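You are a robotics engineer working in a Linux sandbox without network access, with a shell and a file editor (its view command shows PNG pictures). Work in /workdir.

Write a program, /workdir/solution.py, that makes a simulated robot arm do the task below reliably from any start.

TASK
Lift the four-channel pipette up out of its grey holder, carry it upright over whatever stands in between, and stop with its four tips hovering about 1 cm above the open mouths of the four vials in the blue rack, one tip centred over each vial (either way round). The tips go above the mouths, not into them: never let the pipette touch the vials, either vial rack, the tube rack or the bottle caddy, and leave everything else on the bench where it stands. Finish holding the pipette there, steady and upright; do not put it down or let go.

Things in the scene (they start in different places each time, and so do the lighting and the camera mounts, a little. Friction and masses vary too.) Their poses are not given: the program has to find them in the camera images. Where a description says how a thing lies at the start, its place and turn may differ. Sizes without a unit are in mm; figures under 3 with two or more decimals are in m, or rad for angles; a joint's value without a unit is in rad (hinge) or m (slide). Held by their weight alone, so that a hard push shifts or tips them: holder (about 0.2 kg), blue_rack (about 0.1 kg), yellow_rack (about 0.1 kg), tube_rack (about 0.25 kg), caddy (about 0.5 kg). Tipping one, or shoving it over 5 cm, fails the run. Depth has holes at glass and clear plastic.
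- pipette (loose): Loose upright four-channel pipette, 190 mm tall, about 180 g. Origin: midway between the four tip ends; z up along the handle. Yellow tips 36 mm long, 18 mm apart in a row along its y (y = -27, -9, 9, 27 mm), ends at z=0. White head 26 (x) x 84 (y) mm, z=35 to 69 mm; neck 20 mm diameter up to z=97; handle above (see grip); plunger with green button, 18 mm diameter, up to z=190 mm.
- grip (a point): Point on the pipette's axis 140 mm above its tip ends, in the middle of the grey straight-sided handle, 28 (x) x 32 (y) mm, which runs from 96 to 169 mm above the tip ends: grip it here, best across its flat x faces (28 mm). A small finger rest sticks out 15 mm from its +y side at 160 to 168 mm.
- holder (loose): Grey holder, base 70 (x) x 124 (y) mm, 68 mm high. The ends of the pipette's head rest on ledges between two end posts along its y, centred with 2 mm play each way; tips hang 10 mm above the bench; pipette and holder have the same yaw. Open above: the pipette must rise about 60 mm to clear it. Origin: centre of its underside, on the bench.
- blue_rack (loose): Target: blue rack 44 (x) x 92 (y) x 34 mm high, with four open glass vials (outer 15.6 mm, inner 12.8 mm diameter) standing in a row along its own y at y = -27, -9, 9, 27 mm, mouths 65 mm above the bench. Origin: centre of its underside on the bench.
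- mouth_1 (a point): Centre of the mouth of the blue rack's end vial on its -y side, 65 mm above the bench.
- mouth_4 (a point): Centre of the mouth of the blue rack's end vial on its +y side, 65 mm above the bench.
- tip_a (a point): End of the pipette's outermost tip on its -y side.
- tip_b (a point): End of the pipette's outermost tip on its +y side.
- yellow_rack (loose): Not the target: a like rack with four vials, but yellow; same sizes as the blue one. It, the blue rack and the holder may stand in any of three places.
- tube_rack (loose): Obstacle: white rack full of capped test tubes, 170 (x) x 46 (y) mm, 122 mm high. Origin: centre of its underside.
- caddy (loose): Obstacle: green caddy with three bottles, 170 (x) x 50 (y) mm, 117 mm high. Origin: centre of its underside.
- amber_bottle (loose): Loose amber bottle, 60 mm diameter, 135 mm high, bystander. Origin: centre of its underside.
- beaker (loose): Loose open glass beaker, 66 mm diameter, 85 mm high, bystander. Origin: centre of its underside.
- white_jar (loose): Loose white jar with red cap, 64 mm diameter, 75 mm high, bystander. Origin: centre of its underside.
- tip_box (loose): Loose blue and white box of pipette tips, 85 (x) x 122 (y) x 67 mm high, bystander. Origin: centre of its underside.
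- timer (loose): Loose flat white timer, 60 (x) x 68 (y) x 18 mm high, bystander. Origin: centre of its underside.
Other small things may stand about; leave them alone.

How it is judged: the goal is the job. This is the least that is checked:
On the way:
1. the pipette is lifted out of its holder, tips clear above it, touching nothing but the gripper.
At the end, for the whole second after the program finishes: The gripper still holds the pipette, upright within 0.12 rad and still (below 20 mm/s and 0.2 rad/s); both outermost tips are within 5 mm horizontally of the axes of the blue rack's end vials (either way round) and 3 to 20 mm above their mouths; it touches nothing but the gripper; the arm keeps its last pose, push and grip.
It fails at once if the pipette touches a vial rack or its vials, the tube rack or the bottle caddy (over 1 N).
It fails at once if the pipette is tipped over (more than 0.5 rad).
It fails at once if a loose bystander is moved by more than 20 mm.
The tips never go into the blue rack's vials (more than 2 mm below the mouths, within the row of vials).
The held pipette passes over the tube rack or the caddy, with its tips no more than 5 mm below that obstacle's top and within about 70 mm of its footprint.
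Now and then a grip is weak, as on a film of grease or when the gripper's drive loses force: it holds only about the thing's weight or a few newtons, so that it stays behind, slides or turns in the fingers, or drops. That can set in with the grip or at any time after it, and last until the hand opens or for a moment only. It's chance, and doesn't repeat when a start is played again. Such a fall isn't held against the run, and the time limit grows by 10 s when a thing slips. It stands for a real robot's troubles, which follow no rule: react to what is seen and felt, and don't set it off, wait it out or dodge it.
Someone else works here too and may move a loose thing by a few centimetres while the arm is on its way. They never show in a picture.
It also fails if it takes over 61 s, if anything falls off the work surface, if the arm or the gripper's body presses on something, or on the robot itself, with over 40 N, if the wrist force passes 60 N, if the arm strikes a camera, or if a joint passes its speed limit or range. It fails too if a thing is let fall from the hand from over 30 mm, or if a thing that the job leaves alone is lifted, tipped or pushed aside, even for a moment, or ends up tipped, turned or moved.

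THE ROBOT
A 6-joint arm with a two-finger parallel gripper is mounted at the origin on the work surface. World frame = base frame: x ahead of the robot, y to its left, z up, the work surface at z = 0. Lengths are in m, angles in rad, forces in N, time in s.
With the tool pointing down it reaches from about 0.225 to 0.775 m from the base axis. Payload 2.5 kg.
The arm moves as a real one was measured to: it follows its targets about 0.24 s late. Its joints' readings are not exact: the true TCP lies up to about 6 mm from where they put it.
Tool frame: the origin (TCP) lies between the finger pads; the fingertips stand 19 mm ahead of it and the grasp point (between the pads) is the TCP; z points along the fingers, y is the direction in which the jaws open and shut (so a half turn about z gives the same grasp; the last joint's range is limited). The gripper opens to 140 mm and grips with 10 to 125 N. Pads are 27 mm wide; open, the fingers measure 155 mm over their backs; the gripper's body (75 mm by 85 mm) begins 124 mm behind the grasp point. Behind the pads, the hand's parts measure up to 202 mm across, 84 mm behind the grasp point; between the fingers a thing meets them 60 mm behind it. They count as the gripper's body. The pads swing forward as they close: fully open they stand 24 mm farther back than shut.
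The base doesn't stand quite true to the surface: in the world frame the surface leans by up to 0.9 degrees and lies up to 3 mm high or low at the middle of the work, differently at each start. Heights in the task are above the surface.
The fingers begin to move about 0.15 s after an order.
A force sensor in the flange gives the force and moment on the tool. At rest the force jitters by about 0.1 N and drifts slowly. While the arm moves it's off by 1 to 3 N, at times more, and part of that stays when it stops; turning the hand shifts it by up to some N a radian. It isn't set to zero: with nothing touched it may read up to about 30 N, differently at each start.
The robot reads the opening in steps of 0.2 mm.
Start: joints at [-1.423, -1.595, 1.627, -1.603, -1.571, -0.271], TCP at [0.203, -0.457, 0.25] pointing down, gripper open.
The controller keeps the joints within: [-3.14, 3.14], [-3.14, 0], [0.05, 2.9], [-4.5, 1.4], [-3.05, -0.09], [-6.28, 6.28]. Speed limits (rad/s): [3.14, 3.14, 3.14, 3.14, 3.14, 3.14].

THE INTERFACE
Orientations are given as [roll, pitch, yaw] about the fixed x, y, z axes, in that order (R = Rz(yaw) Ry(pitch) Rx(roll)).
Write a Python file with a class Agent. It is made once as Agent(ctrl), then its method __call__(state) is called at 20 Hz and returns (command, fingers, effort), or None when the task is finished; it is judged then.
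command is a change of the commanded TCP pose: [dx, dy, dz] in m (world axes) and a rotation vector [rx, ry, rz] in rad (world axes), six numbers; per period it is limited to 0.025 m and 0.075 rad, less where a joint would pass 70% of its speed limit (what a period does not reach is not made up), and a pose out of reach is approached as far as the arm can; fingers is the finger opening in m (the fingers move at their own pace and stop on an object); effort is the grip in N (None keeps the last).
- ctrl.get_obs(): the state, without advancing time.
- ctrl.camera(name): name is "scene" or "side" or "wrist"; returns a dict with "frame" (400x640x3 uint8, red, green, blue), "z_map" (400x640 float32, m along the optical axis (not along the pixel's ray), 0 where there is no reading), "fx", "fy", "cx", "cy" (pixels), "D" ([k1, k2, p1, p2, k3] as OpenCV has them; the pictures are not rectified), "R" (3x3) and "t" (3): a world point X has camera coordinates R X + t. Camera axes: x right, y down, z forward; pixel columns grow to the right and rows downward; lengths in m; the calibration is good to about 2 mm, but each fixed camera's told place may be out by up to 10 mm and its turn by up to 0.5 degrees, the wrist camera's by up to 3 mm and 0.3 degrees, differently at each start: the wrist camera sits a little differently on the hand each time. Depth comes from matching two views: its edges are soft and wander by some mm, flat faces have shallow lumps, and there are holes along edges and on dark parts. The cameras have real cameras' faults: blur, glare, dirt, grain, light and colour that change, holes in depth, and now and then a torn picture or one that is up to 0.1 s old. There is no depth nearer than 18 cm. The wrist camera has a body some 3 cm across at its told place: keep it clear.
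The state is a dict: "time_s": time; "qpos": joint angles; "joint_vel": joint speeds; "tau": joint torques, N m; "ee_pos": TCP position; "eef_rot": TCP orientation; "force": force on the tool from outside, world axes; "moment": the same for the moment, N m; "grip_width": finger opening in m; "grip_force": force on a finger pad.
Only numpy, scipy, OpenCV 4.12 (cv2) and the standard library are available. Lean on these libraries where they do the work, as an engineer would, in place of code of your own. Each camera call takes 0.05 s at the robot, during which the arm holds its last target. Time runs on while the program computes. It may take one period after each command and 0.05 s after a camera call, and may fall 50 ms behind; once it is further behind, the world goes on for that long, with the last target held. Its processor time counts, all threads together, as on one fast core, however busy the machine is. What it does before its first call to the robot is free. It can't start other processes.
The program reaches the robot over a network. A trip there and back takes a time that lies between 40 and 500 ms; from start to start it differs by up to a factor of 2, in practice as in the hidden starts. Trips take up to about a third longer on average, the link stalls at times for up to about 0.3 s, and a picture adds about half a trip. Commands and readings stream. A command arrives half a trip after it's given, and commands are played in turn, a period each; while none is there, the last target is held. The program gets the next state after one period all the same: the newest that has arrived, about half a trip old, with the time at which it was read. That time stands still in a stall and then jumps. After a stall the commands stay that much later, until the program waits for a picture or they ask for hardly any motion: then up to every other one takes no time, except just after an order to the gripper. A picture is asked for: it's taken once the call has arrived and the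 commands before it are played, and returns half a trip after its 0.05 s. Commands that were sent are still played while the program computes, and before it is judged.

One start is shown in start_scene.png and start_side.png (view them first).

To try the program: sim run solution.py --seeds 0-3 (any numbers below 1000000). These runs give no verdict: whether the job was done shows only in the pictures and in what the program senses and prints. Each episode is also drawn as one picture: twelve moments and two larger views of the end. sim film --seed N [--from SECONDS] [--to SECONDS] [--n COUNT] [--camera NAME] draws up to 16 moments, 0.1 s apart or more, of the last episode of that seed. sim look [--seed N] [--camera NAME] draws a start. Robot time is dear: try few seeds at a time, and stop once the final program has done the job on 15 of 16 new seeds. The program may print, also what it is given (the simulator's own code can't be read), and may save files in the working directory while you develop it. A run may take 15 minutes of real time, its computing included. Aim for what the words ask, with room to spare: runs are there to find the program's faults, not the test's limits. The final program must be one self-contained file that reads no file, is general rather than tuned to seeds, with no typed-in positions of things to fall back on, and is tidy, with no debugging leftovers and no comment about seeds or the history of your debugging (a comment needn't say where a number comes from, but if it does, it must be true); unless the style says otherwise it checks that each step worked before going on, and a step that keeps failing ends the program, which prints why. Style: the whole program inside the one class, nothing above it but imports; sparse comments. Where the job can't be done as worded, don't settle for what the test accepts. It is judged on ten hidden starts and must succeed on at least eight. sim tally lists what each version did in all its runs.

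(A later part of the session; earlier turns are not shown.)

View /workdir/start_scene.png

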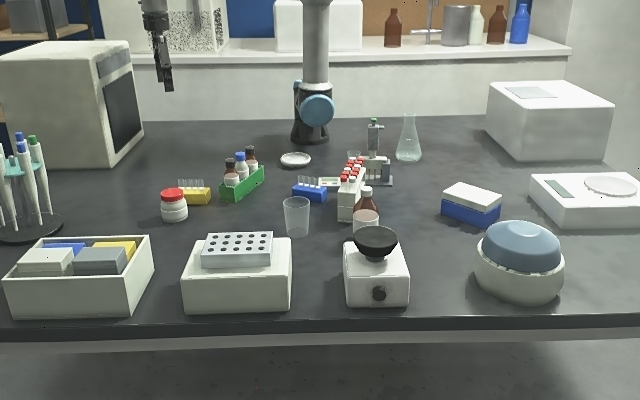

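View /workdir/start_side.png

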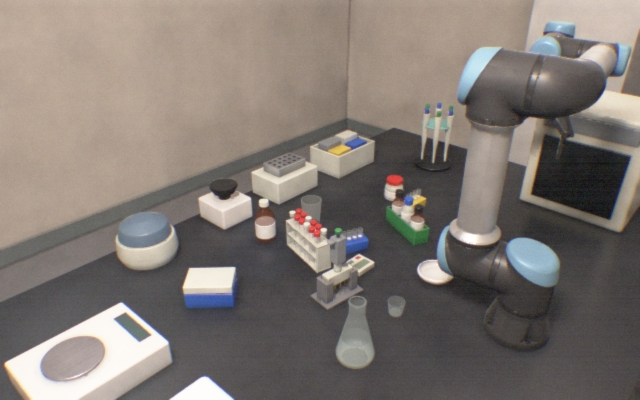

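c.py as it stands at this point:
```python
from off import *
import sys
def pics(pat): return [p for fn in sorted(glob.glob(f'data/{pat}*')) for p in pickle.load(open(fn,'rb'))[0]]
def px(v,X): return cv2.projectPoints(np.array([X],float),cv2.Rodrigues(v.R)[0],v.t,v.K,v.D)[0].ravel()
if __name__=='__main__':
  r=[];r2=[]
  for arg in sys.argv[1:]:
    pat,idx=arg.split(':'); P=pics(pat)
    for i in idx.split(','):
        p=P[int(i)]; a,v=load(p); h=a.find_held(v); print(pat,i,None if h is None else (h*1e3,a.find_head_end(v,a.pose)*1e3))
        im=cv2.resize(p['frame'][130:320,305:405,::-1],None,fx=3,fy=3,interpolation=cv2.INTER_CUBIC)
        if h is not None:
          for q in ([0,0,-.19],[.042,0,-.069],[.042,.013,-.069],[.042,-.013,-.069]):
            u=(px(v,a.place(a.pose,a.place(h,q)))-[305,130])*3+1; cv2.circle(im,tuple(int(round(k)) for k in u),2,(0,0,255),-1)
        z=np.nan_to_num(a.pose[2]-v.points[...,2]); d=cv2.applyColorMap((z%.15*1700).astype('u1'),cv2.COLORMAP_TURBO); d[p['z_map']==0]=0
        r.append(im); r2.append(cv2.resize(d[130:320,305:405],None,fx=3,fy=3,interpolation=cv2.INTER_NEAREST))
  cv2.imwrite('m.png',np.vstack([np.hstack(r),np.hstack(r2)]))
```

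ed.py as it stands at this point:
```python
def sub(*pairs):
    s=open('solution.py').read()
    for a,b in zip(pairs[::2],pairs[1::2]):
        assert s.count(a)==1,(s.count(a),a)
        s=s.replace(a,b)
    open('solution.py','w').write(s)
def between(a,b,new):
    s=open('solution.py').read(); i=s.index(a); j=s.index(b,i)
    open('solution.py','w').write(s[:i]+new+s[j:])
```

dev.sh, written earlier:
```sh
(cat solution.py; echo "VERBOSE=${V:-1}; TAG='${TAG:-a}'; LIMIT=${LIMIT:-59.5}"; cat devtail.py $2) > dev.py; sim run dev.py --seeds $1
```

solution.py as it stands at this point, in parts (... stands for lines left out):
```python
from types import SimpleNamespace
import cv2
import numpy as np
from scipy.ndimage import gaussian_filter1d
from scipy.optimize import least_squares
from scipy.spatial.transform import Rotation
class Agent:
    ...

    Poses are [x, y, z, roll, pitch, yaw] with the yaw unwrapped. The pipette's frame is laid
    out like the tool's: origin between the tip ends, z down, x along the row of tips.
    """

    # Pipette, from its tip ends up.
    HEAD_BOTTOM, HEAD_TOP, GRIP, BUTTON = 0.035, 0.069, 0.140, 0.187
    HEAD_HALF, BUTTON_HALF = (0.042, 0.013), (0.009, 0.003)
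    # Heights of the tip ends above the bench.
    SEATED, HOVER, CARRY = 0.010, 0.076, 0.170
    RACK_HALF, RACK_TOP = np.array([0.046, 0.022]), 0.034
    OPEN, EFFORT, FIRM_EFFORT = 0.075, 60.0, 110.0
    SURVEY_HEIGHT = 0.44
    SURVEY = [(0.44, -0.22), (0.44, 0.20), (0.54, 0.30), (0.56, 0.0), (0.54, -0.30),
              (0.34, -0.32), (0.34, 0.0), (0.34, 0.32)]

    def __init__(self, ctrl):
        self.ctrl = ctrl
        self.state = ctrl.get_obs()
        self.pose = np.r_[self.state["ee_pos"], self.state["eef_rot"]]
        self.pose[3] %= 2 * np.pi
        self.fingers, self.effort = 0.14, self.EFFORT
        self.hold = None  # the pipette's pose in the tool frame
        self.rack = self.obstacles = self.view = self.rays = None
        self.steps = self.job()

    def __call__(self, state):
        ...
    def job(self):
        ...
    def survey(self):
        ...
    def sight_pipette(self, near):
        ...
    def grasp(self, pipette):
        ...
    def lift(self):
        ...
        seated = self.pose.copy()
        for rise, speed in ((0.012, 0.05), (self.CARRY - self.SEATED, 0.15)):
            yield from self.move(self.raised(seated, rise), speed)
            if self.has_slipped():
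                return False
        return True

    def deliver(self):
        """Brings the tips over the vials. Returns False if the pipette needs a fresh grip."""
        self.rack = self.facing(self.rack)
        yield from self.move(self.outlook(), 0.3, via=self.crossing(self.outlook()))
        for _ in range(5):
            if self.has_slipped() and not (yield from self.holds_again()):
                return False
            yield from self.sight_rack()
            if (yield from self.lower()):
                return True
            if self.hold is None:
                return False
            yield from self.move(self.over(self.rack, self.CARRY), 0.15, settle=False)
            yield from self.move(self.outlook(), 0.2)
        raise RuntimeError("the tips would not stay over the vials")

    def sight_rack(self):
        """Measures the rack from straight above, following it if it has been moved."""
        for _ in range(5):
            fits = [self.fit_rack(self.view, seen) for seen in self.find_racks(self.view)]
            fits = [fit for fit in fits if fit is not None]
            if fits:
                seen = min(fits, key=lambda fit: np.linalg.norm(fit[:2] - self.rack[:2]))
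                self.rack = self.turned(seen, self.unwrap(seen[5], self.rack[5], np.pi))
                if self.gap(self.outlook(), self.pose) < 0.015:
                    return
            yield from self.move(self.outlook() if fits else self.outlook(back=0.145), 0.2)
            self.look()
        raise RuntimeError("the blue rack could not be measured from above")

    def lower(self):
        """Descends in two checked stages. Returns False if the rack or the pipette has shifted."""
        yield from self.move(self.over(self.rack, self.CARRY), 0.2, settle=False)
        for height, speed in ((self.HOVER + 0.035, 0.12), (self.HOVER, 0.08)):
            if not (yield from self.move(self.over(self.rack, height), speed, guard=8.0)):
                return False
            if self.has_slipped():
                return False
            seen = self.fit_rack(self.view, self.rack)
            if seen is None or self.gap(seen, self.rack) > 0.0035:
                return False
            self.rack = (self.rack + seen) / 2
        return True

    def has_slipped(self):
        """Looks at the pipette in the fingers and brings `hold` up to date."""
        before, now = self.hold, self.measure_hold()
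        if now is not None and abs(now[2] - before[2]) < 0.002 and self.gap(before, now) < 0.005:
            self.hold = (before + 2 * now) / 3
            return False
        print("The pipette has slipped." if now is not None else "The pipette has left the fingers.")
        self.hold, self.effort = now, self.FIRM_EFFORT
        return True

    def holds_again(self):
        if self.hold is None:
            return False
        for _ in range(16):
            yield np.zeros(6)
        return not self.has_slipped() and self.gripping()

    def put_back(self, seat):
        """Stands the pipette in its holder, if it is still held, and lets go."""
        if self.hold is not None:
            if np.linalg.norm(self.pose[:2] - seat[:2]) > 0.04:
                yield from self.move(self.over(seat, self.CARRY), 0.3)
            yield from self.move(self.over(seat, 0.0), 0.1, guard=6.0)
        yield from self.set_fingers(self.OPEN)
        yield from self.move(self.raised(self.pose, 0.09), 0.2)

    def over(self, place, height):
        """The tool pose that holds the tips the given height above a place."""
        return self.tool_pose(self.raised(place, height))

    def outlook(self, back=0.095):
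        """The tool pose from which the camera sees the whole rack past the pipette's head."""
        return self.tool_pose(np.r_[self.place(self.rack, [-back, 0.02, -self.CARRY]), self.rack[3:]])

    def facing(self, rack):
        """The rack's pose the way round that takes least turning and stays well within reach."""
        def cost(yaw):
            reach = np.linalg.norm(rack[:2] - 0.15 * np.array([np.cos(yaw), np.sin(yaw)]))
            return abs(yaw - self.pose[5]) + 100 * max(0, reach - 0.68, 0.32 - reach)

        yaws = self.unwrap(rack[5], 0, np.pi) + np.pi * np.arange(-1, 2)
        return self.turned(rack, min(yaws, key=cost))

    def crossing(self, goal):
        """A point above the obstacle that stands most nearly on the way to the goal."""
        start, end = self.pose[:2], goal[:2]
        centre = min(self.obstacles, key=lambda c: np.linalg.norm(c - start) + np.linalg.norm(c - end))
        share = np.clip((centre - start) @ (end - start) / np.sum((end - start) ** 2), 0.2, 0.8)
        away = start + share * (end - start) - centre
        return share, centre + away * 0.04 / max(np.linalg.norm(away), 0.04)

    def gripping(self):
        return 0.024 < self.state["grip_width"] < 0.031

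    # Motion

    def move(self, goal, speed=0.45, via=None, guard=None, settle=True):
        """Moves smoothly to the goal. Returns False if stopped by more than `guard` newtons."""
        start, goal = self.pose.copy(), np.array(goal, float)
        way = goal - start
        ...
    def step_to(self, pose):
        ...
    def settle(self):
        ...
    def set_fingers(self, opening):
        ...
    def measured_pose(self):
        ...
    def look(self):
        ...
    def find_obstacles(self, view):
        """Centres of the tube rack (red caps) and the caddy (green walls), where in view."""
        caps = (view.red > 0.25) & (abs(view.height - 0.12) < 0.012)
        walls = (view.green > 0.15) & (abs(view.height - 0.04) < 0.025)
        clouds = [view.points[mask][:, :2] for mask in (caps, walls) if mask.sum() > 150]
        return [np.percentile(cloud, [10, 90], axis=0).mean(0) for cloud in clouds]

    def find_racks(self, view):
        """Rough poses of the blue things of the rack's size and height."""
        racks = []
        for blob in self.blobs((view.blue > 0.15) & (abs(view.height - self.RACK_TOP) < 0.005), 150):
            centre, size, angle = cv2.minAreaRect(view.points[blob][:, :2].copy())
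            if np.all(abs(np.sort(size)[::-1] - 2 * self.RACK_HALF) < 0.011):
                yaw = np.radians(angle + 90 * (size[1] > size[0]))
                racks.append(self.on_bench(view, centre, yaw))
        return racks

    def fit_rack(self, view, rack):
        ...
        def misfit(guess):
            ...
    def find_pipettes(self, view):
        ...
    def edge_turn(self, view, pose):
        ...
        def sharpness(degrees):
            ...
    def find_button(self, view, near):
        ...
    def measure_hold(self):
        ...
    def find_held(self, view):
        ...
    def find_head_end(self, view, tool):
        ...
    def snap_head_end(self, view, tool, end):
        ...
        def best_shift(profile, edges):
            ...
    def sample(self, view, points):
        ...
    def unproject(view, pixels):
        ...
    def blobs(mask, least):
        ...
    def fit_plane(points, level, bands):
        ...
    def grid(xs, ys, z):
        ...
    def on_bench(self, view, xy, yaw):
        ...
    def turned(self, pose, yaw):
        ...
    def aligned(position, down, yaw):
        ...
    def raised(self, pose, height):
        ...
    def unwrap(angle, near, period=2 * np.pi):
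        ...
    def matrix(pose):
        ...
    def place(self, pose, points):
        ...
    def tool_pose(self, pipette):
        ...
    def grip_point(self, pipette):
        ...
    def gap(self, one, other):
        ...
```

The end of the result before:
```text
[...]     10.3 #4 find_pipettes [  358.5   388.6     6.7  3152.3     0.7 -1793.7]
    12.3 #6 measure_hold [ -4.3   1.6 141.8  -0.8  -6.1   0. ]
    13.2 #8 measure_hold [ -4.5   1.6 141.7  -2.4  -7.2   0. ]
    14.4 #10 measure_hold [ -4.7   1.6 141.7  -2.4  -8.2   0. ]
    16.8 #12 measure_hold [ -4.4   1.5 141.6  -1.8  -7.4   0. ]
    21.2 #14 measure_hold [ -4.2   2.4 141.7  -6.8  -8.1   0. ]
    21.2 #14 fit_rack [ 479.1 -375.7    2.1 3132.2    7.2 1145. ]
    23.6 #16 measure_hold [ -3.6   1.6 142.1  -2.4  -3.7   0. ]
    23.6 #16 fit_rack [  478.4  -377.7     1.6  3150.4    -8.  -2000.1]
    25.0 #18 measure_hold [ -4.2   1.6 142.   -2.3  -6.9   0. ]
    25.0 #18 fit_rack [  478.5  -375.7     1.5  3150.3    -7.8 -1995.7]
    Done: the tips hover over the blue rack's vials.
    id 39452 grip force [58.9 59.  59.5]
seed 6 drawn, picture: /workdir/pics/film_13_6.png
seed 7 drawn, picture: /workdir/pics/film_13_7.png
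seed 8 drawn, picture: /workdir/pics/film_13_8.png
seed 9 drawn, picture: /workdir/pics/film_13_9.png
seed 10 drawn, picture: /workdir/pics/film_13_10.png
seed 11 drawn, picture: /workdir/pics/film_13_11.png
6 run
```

```bash
cd /workdir; cat > end.py <<'E'
import pickle,glob,sys,cv2,numpy as np
T=[]
for pat in sys.argv[1:]:
    D=[pickle.load(open(f,'rb')) for f in sorted(glob.glob(f'data/{pat}_*'))]
    P=[p for d in D for p in d[0]]
    for p in P[-2:]:
        X=p['st']['ee_pos']-[0,0,.15]; K=np.array([[p['fx'],0,p['cx']],[0,p['fy'],p['cy']],[0,0,1]])
        u=cv2.projectPoints(X[None],cv2.Rodrigues(p['R'])[0],p['t'],K,np.array(p['D']))[0].ravel()
        s=2000*(p['R']@X+p['t'])[2]/p['fx']
        im=cv2.warpAffine(p['frame'][...,::-1],np.array([[s,0,160-s*u[0]],[0,s,160-s*u[1]]]),(320,320),flags=cv2.INTER_LANCZOS4)
        cv2.putText(im,pat+p['name'],(2,14),0,.5,(0,255,255)); T.append(im)
while len(T)%6: T.append(T[0]*0)
cv2.imwrite('m.png',np.vstack([np.hstack(T[i:i+6]) for i in range(0,len(T),6)]))
E
python3 end.py a_21609 a_14554 a_3021 a_24471 a_20304 a_39452
cat > e.py <<'E'
from c import *
r=[]
for pat,ii in (('a_21609',(2,3)),('a_3021',(2,3)),('a_24471',(2,3))):
  for i in ii:
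    a,v=load(pics(pat)[i]); P=a.find_pipettes(v)[0]; s=np.linspace(-.08,.08,480)
    im=np.clip(a.sample(v,a.place(P,a.grid(s,s[80:-80],-.03))),0,255).astype('u1')[...,::-1].copy(); im[::4,::40]=(0,0,255); r.append(im)
cv2.imwrite('m2.png',np.hstack(r))
E
python3 e.py
```

View /workdir/m.png

View /workdir/m2.png

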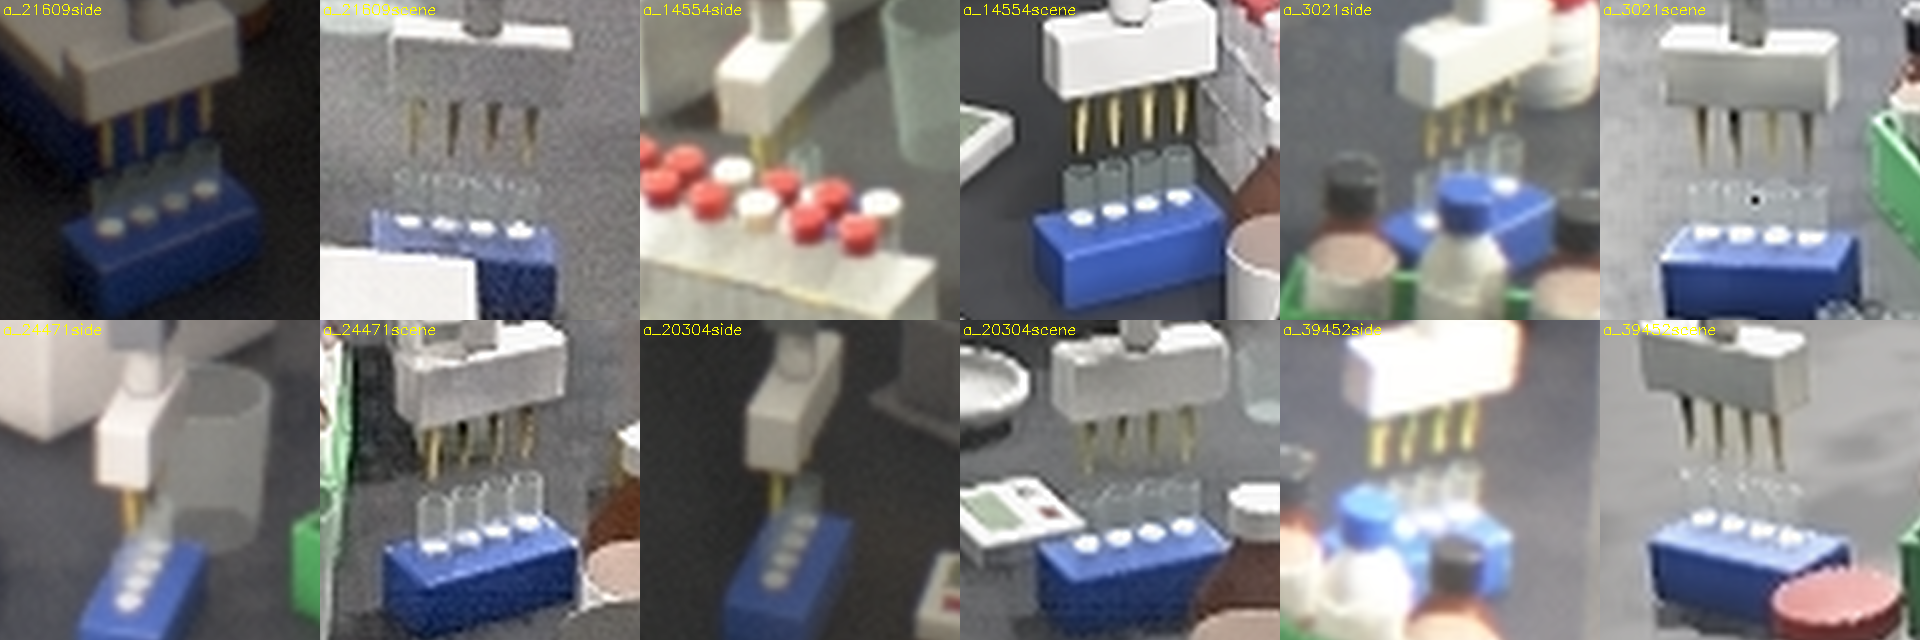

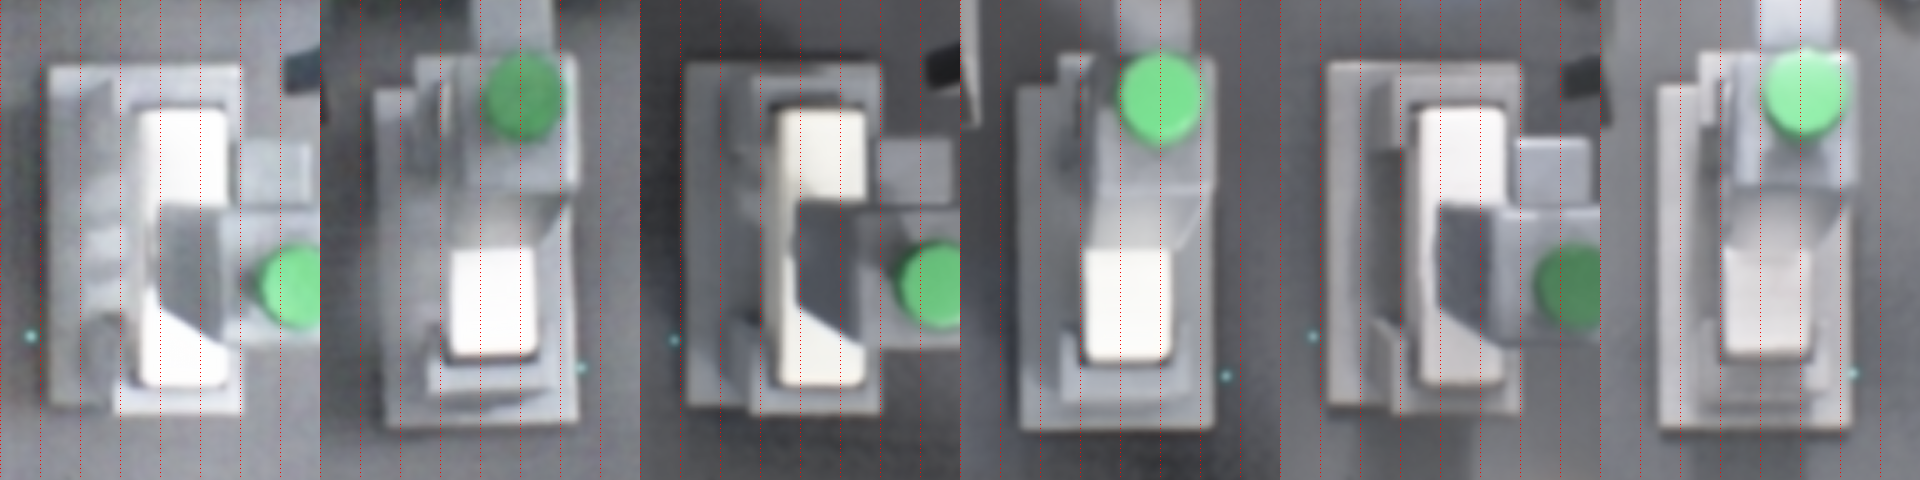

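```bash
cd /workdir; python3 - <<'E'
import pickle,numpy as np
np.set_printoptions(precision=1,suppress=True,linewidth=170)
for n in ('14554','24471'):
    P,log,calls=pickle.load(open(f'data/a_{n}_0.pk','rb'))
    for c in calls:
        if c[0] in('find_racks','find_obstacles'): print(c[0],c[1],c[2].ravel()*1e3,c[3]*1e3)
from c import *
cv2.imwrite('m.png',np.vstack([np.hstack([p['frame'][...,::-1] for p in pics(n)[:2]]+[pics(n)[13]['frame'][...,::-1]]) for n in ('a_14554','a_24471','a_39452')]))
E
```

View /workdir/m.png

```text
find_obstacles 0 [ 610.3  124.9  400.9 -171.2] [ 440.  -220.   440.  3141.6    0.     0. ]
find_racks 0 [] [ 440.  -220.   440.  3141.6    0.     0. ]
find_obstacles 1 [ 612.9  125.5  410.  -155.9] [ 440.   200.   440.  3141.6    0.     0. ]
find_racks 1 [ 674.7   40.9    8.7 3129.7   -8.4 1576.5] [ 440.   200.   440.  3141.6    0.     0. ]
find_racks 13 [ 695.    40.     8.  3124.1   -5.6 1957.1] [  649.8   131.5   320.9  3152.5     1.5 -1565.2]
find_racks 14 [ 693.7   40.3    8.  3125.7   -5.4 1966.9] [  635.6   115.4   319.9  3154.1    -4.  -1175.7]
find_obstacles 0 [567.9 -34.2] [ 440.  -220.   440.  3141.6    0.     0. ]
find_racks 0 [] [ 440.  -220.   440.  3141.6    0.     0. ]
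find_obstacles 1 [441.6  52.4 575.5 -27.4] [ 440.   200.   440.  3141.6    0.     0. ]
find_racks 1 [ 672.7   73.6    4.4 3140.6    9.1 1576. ] [ 440.   200.   440.  3141.6    0.     0. ]
find_racks 14 [ 690.3   68.1    1.9 3147.3    6.5 2086.9] [ 691.1  -17.2  317.  3142.     7.6 1576. ]
find_racks 15 [ 690.6   69.6    1.8 3147.8    5.3 2080.3] [ 753.2   -2.6  314.1 3146.3    2.9 2087.9]
```

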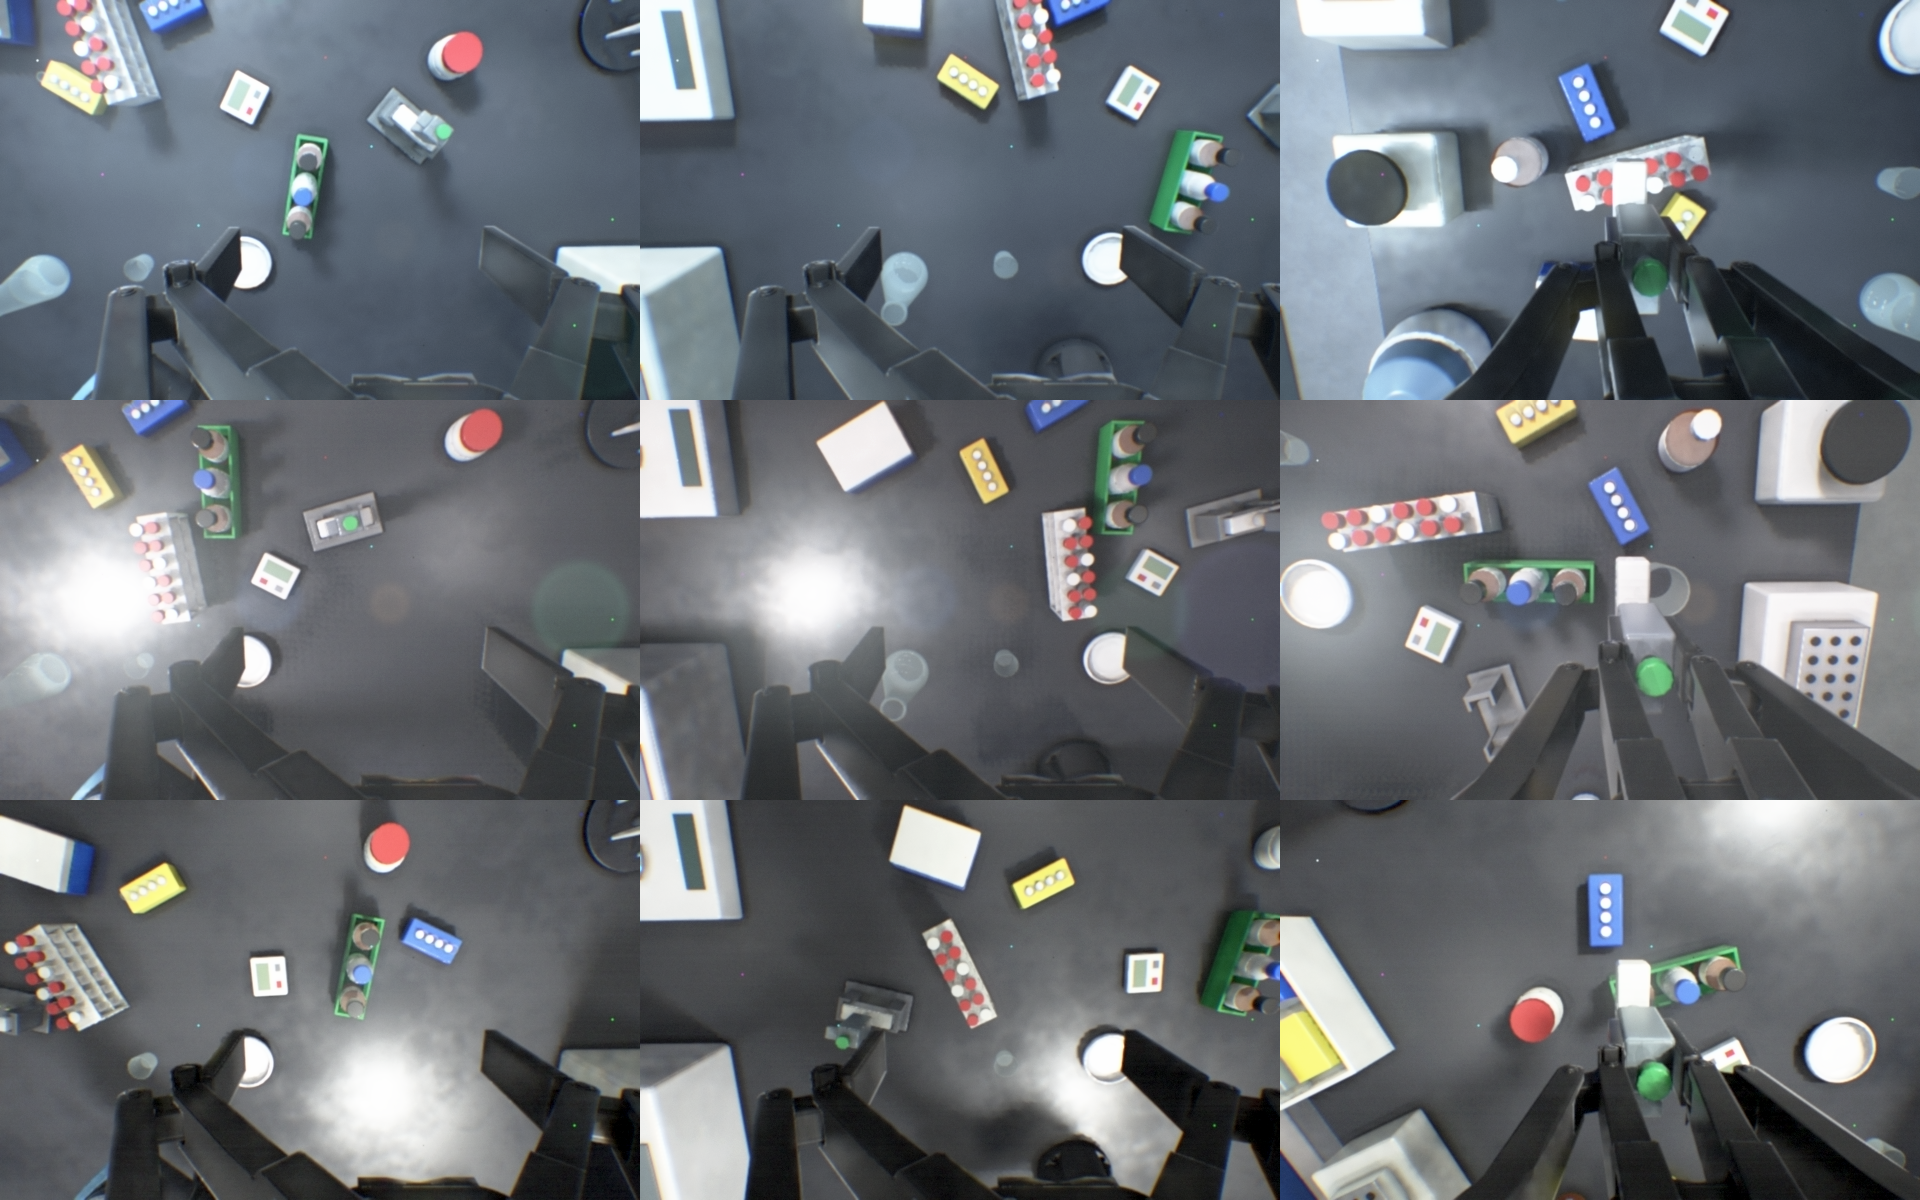

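```bash
cd /workdir; python3 - <<'E'
from ed import *
between('    def grasp','    def lift','''    def locate(self, pipette):
        """Two views a quarter turn apart give the pipette's pose and the camera's mounting error."""
        pipette = np.r_[pipette[:5], self.unwrap(pipette[5], np.clip(self.pose[5], -1, 1))]
        for _ in range(4):
            above = self.raised(pipette, self.GRIP + 0.09)
            aside = self.turned(above, above[5] - np.copysign(np.pi / 2, above[5]))
            yield from self.move(aside)
            first = yield from self.sight_pipette(pipette)
            if np.linalg.norm(first[:2] - pipette[:2]) > 0.015:
                pipette = first
                continue
            above = self.turned(above, first[5])
            yield from self.move(above)
            pipette = yield from self.sight_pipette(first)
            shift = self.grip_point(pipette) - self.grip_point(first)
            error = np.linalg.solve((self.matrix(above) - self.matrix(aside))[:2, :2], shift[:2])
            if np.linalg.norm(error) < 0.008 and abs(pipette[5] - first[5]) < 0.06:
                self.mount_error = error
                return self.turned(pipette, first[5])
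        raise RuntimeError("the views of the pipette do not agree")

    def grasp(self, seat):
        """Grips the handle. Returns the pipette's pose in the holder."""
        self.fingers, self.effort = self.OPEN, self.EFFORT
        for _ in range(4):
            just_put_back = self.hold is not None
            if not just_put_back:
                seat = yield from self.locate(seat)
            grip = np.r_[self.place(seat, [*-self.mount_error, -self.GRIP]), seat[3:]]
            if not just_put_back:
                yield from self.move(self.raised(grip, 0.08), settle=False)
            if (yield from self.move(grip, 0.12, guard=8.0)) and self.between_fingers():
                yield from self.set_fingers(0.0)
                self.hold = self.measure_hold()
                if self.gripping() and self.hold is not None:
                    return seat
                yield from self.set_fingers(self.OPEN)
            self.hold = None
            yield from self.move(self.raised(grip, 0.09), 0.2)
        raise RuntimeError("the handle could not be gripped")

    def between_fingers(self):
        hold = self.measure_hold()
        return hold is not None and np.linalg.norm(self.grip_point(hold)[:2] - self.mount_error) < 0.004

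''')
between('    def deliver','    def over','''    def deliver(self):
        """Brings the tips over the vials. Returns False if the pipette needs a fresh grip."""
        self.rack = self.facing(self.rack)
        yield from self.move(self.outlook(), 0.3, via=self.crossing(self.outlook()))
        for attempt in range(5):
            if self.has_slipped() and not (yield from self.holds_again()):
                return False
            before = self.rack
            yield from self.sight_rack()
            if (yield from self.lower(confirmed=attempt > 0 and self.gap(before, self.rack) < 0.003)):
                return True
            if self.hold is None:
                return False
            yield from self.move(self.over(self.rack, self.CARRY), 0.15, settle=False)
            yield from self.move(self.outlook(), 0.2)
        raise RuntimeError("the tips would not stay over the vials")

    def sight_rack(self):
        """Measures the rack from above, following it if it has moved and dodging glare."""
        offsets = list(self.OUTLOOKS)
        for _ in range(7):
            fits = [self.fit_rack(self.view, seen) for seen in self.find_racks(self.view)]
            fits = [fit for fit in fits if fit is not None]
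            if fits:
                self.rack = self.facing(min(fits, key=lambda fit: np.linalg.norm(fit[:2] - self.rack[:2])))
                if self.gap(self.outlook(offsets[0]), self.pose) < 0.015:
                    return
            else:
                offsets.append(offsets.pop(0))
            yield from self.move(self.outlook(offsets[0]), 0.2)
            self.look()
        raise RuntimeError("the blue rack could not be measured from above")

    def lower(self, confirmed):
        """Descends in two checked stages. Returns False if the rack or the pipette has shifted.

        The pipette hides most of the rack here, so once two full views have confirmed the
        rack's pose, only a clear move overrules them.
        """
        yield from self.move(self.over(self.rack, self.CARRY), 0.2, settle=False)
        for height, speed in ((self.HOVER + 0.04, 0.12), (self.HOVER, 0.08)):
            arrived = yield from self.move(self.over(self.rack, height), speed, guard=8.0)
            if self.has_slipped() or not arrived:
                return False
            seen = self.fit_rack(self.view, self.rack)
            if seen is not None and self.gap(seen, self.rack) < 0.0035:
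                self.rack = (self.rack + seen) / 2
            elif not confirmed or (seen is not None and self.gap(seen, self.rack) > 0.007):
                return False
        return self.gap(self.over(self.rack, self.HOVER), self.measured_pose()) < 0.003

    def has_slipped(self):
        """Looks at the pipette in the fingers and brings `hold` up to date."""
        before, now = self.hold, self.measure_hold()
        if now is None and self.state["grip_width"] > 0.005:
            if self.button_in_place():
                return False
            raise RuntimeError("the fingers hold something, but the pipette cannot be made out")
        if now is not None:
            slide = np.linalg.norm(self.grip_point(now) - self.grip_point(before))
            if slide < 0.0025 and self.gap(before, now) < 0.006:
                self.hold = (before + 2 * now) / 3
                return False
        print("The pipette has slipped." if now is not None else "The pipette has left the fingers.")
        self.hold, self.effort = now, self.FIRM_EFFORT
        return True

    def button_in_place(self):
        expected = self.place(self.pose, self.place(self.hold, [0, 0, -self.BUTTON]))
        seen = self.find_button(self.view, np.r_[expected, self.pose[3:]])
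        return seen is not None and np.linalg.norm(seen - expected) < 0.0015

    def holds_again(self):
        if self.hold is None:
            return False
        for _ in range(16):
            yield np.zeros(6)
        return not self.has_slipped() and self.gripping()

    def put_back(self, seat):
        """Stands the pipette in its holder and opens the hand, ready for a fresh grip."""
        if np.linalg.norm(self.pose[:2] - seat[:2]) > 0.05:
            hang = self.GRIP if self.hold is None else self.hold[2]
            rise = seat[2] - self.SEATED + self.CARRY + hang - self.pose[2]
            yield from self.move(self.raised(self.pose, rise), 0.15, settle=False)
            if self.hold is not None:
                yield from self.move(self.over(seat, self.CARRY - self.SEATED), 0.3)
                self.has_slipped()
        for height in (0.075, 0.0):
            if self.hold is not None and self.over(seat, height)[2] < self.pose[2]:
                yield from self.move(self.over(seat, height), 0.12 if height else 0.08, guard=6.0)
                self.has_slipped()
        if self.hold is not None and self.pose[2] - self.over(seat, 0.0)[2] > 0.005:
            raise RuntimeError("the pipette slips and will not go back into its holder")
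        yield from self.set_fingers(self.OPEN)
        if self.hold is None:
            yield from self.move(self.raised(self.pose, max(0.0, seat[2] + 0.25 - self.pose[2])), 0.2)

''')
sub("def outlook(self, back=0.095)","def outlook(self, offset=OUTLOOKS[0])","[-back, 0.02, -self.CARRY]","[*offset, -self.CARRY]",
"0.010, 0.076, 0.170","0.010, 0.076, 0.180",
"    HEAD_HALF, BUTTON_HALF = (0.042, 0.013), (0.009, 0.003)\n","    HEAD_HALF = (0.0415, 0.013)  # to where its rounded edges are seen\n    BUTTON_HALF = (0.009, 0.003)\n",
'''    SURVEY = [(0.44, -0.22), (0.44, 0.20), (0.54, 0.30), (0.56, 0.0), (0.54, -0.30),
              (0.34, -0.32), (0.34, 0.0), (0.34, 0.32)]
''','''    SURVEY = [(0.44, -0.24), (0.49, 0.18), (0.40, 0.36), (0.54, 0.32), (0.58, 0.0), (0.54, -0.30),
              (0.34, -0.36), (0.36, 0.0), (0.32, 0.30)]
    OUTLOOKS = [(-0.095, 0.02), (-0.145, 0.02), (-0.10, 0.09), (-0.10, -0.05)]
''',
"self.rack = self.obstacles = self.view","self.rack = self.obstacles = self.mount_error = self.view",
'''            if np.all(abs(np.sort(size)[::-1] - 2 * self.RACK_HALF) < 0.011):
''','''            whole = blob[3:-3, 3:-3].sum() == blob.sum()
            if whole and np.all(abs(np.sort(size)[::-1] - 2 * self.RACK_HALF) < 0.011):
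''',
"abs(view.height - 0.04) < 0.025","abs(view.height - 0.045) < 0.02")
E
cat > inj.py <<'E'

Logged=Agent
class Agent(Logged):
    """Dev only: loosens the fingers at a chosen stage."""
    until=None; used=False; n=0
    def lift(s):
        if MODE=='stay' and not s.used: s.used=True; s.n=22; s.w=0.0305
        return (yield from super().lift())
    def sight_rack(s):
        yield from super().sight_rack()
        if MODE=='slide' and not s.used: s.used=True; s.n=N; s.w=W
    def deliver(s):
        if MODE=='back' and not s.used:
            s.used=True; s.rack=s.facing(s.rack)
            yield from s.move(s.outlook(),.3)
            s.n=N; s.w=W
            for _ in range(20): yield np.zeros(6)
            s.has_slipped(); return False
        return (yield from super().deliver())
    def __call__(s,st):
        r=super().__call__(st)
        if r is not None and s.n>0: s.n-=1; return r[0],s.w,r[2]
        return r
E
t(){ (echo "MODE='$1';N=$3;W=$4"; cat inj.py) > inj_.py; TAG=i sh dev.sh $2 inj_.py | grep -v "fit_rack\|find_pip"; }; t stay 12 0 0; t slide 13 1 0.029; t back 14 1 0.029
```

```text
seed 12: ran (30.08 s, 0.17 s of it while the program computed)
  peaks (forces smoothed over 0.04 s; joint_speed as a share of its limit): {'wrist_N': 3.61, 'joint_speed': 0.42}
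  printed:
    11.4 #5 measure_hold [  2.2  -0.  140.8  -0.8  18.4   0. ]
    12.3 #7 measure_hold [  2.1  -0.2 140.8   3.5  18.1   0. ]
    13.5 #9 measure_hold [  2.5  -0.4 152.6   2.6  20.2   0. ]
    The pipette has slipped.
    15.4 #11 measure_hold [  2.3  -0.1 140.8   1.3  19.2   0. ]
    16.3 #13 measure_hold [  2.3  -0.2 140.8   3.4  19.    0. ]
    17.6 #15 measure_hold [  0.2  -0.1 140.2   2.4   6.3   0. ]
    20.1 #17 measure_hold [  0.7  -0.1 140.3   1.6   9.8   0. ]
    23.9 #19 measure_hold [  0.   -0.3 140.4   3.3   5.6   0. ]
    26.4 #21 measure_hold [ -0.8  -0.3 140.4   3.4   0.8   0. ]
    27.9 #23 measure_hold [ -1.1  -0.3 140.2   2.9  -1.    0. ]
    Done: the tips hover over the blue rack's vials.
    id 28978 grip force [58.7 58.7 59.2]
seed 12 drawn, picture: /workdir/pics/film_14_12.png
1 run
seed 13: ran (28.59 s, 0.15 s of it while the program computed)
  peaks (forces smoothed over 0.04 s; joint_speed as a share of its limit): {'wrist_N': 3.77, 'joint_speed': 0.42}; upsets: ['blue_rack was moved 32 mm at 17.9 s']
  printed:
    8.6 #4 measure_hold [ -1.4   1.7 141.2   2.3   0.5   0. ]
    9.4 #6 measure_hold [  0.2   1.8 141.5   1.9   8.5   0. ]
    10.6 #8 measure_hold [ -1.8   2.1 140.9   0.1  -3.4   0. ]
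    13.2 #10 measure_hold [ -5.    2.1 140.1  -0.8 -22.5   0. ]
    16.1 #12 measure_hold [ -1.5   1.9 141.1   1.   -0.9   0. ]
    18.5 #14 measure_hold [ -3.3   2.7 150.5  -5.1 -10.8   0. ]
    The pipette has slipped.
    21.0 #16 measure_hold [ -2.7   2.7 150.9  -5.   -6.3   0. ]
    24.9 #19 measure_hold [ -3.3   2.2 150.8  -2.5 -10.5   0. ]
    26.5 #21 measure_hold [ -2.9   2.4 150.8  -3.5  -8.6   0. ]
    Done: the tips hover over the blue rack's vials.
    id 19414 grip force [ 59.2  60.2 112.9]
seed 13 drawn, picture: /workdir/pics/film_15_13.png
1 run
seed 14: ran (40.5 s, 0.1 s of it while the program computed)
  peaks (forces smoothed over 0.04 s; joint_speed as a share of its limit): {'wrist_N': 3.39, 'joint_speed': 0.42}
  printed:
    9.1 #4 measure_hold [  0.2   0.7 141.7   0.   13.6   0. ]
    10.0 #6 measure_hold [  0.    0.5 141.5   2.4  12.8   0. ]
    11.3 #8 measure_hold [ -1.8   0.5 140.9   2.    1.6   0. ]
    13.9 #10 measure_hold [ -1.5   0.7 141.   -0.5   1.7   0. ]
    17.6 #12 measure_hold [ -1.4  -0.3 152.1   6.3   2.1   0. ]
    The pipette has slipped.
    20.6 #14 measure_hold [ -1.5   0.5 152.5  -0.1   1.6   0. ]
    22.7 #16 measure_hold [ -1.5   0.7 152.9   0.2   2.8   0. ]
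    24.9 #18 measure_hold [  0.    0.6 153.2   0.3  11.8   0. ]
    26.8 #20 measure_hold [  0.    0.7 141.8  -0.3  14.4   0. ]
    27.7 #22 measure_hold [ -0.3   0.6 141.6   2.   12.5   0. ]
    28.9 #24 measure_hold [ -2.2   0.5 141.    2.2   1.3   0. ]
    31.5 #26 measure_hold [ -2.1   0.8 141.   -0.8   2.1   0. ]
    34.2 #28 measure_hold [ -1.8   0.  141.    4.8   1.7   0. ]
    36.7 #30 measure_hold [ -1.7   0.  141.3   4.9   2.4   0. ]
    38.3 #32 measure_hold [ -1.5   0.1 141.3   4.5   3.7   0. ]
    Done: the tips hover over the blue rack's vials.
    id 33110 grip force [ 58.8  59.  113.5]
seed 14 drawn, picture: /workdir/pics/film_16_14.png
1 run
```

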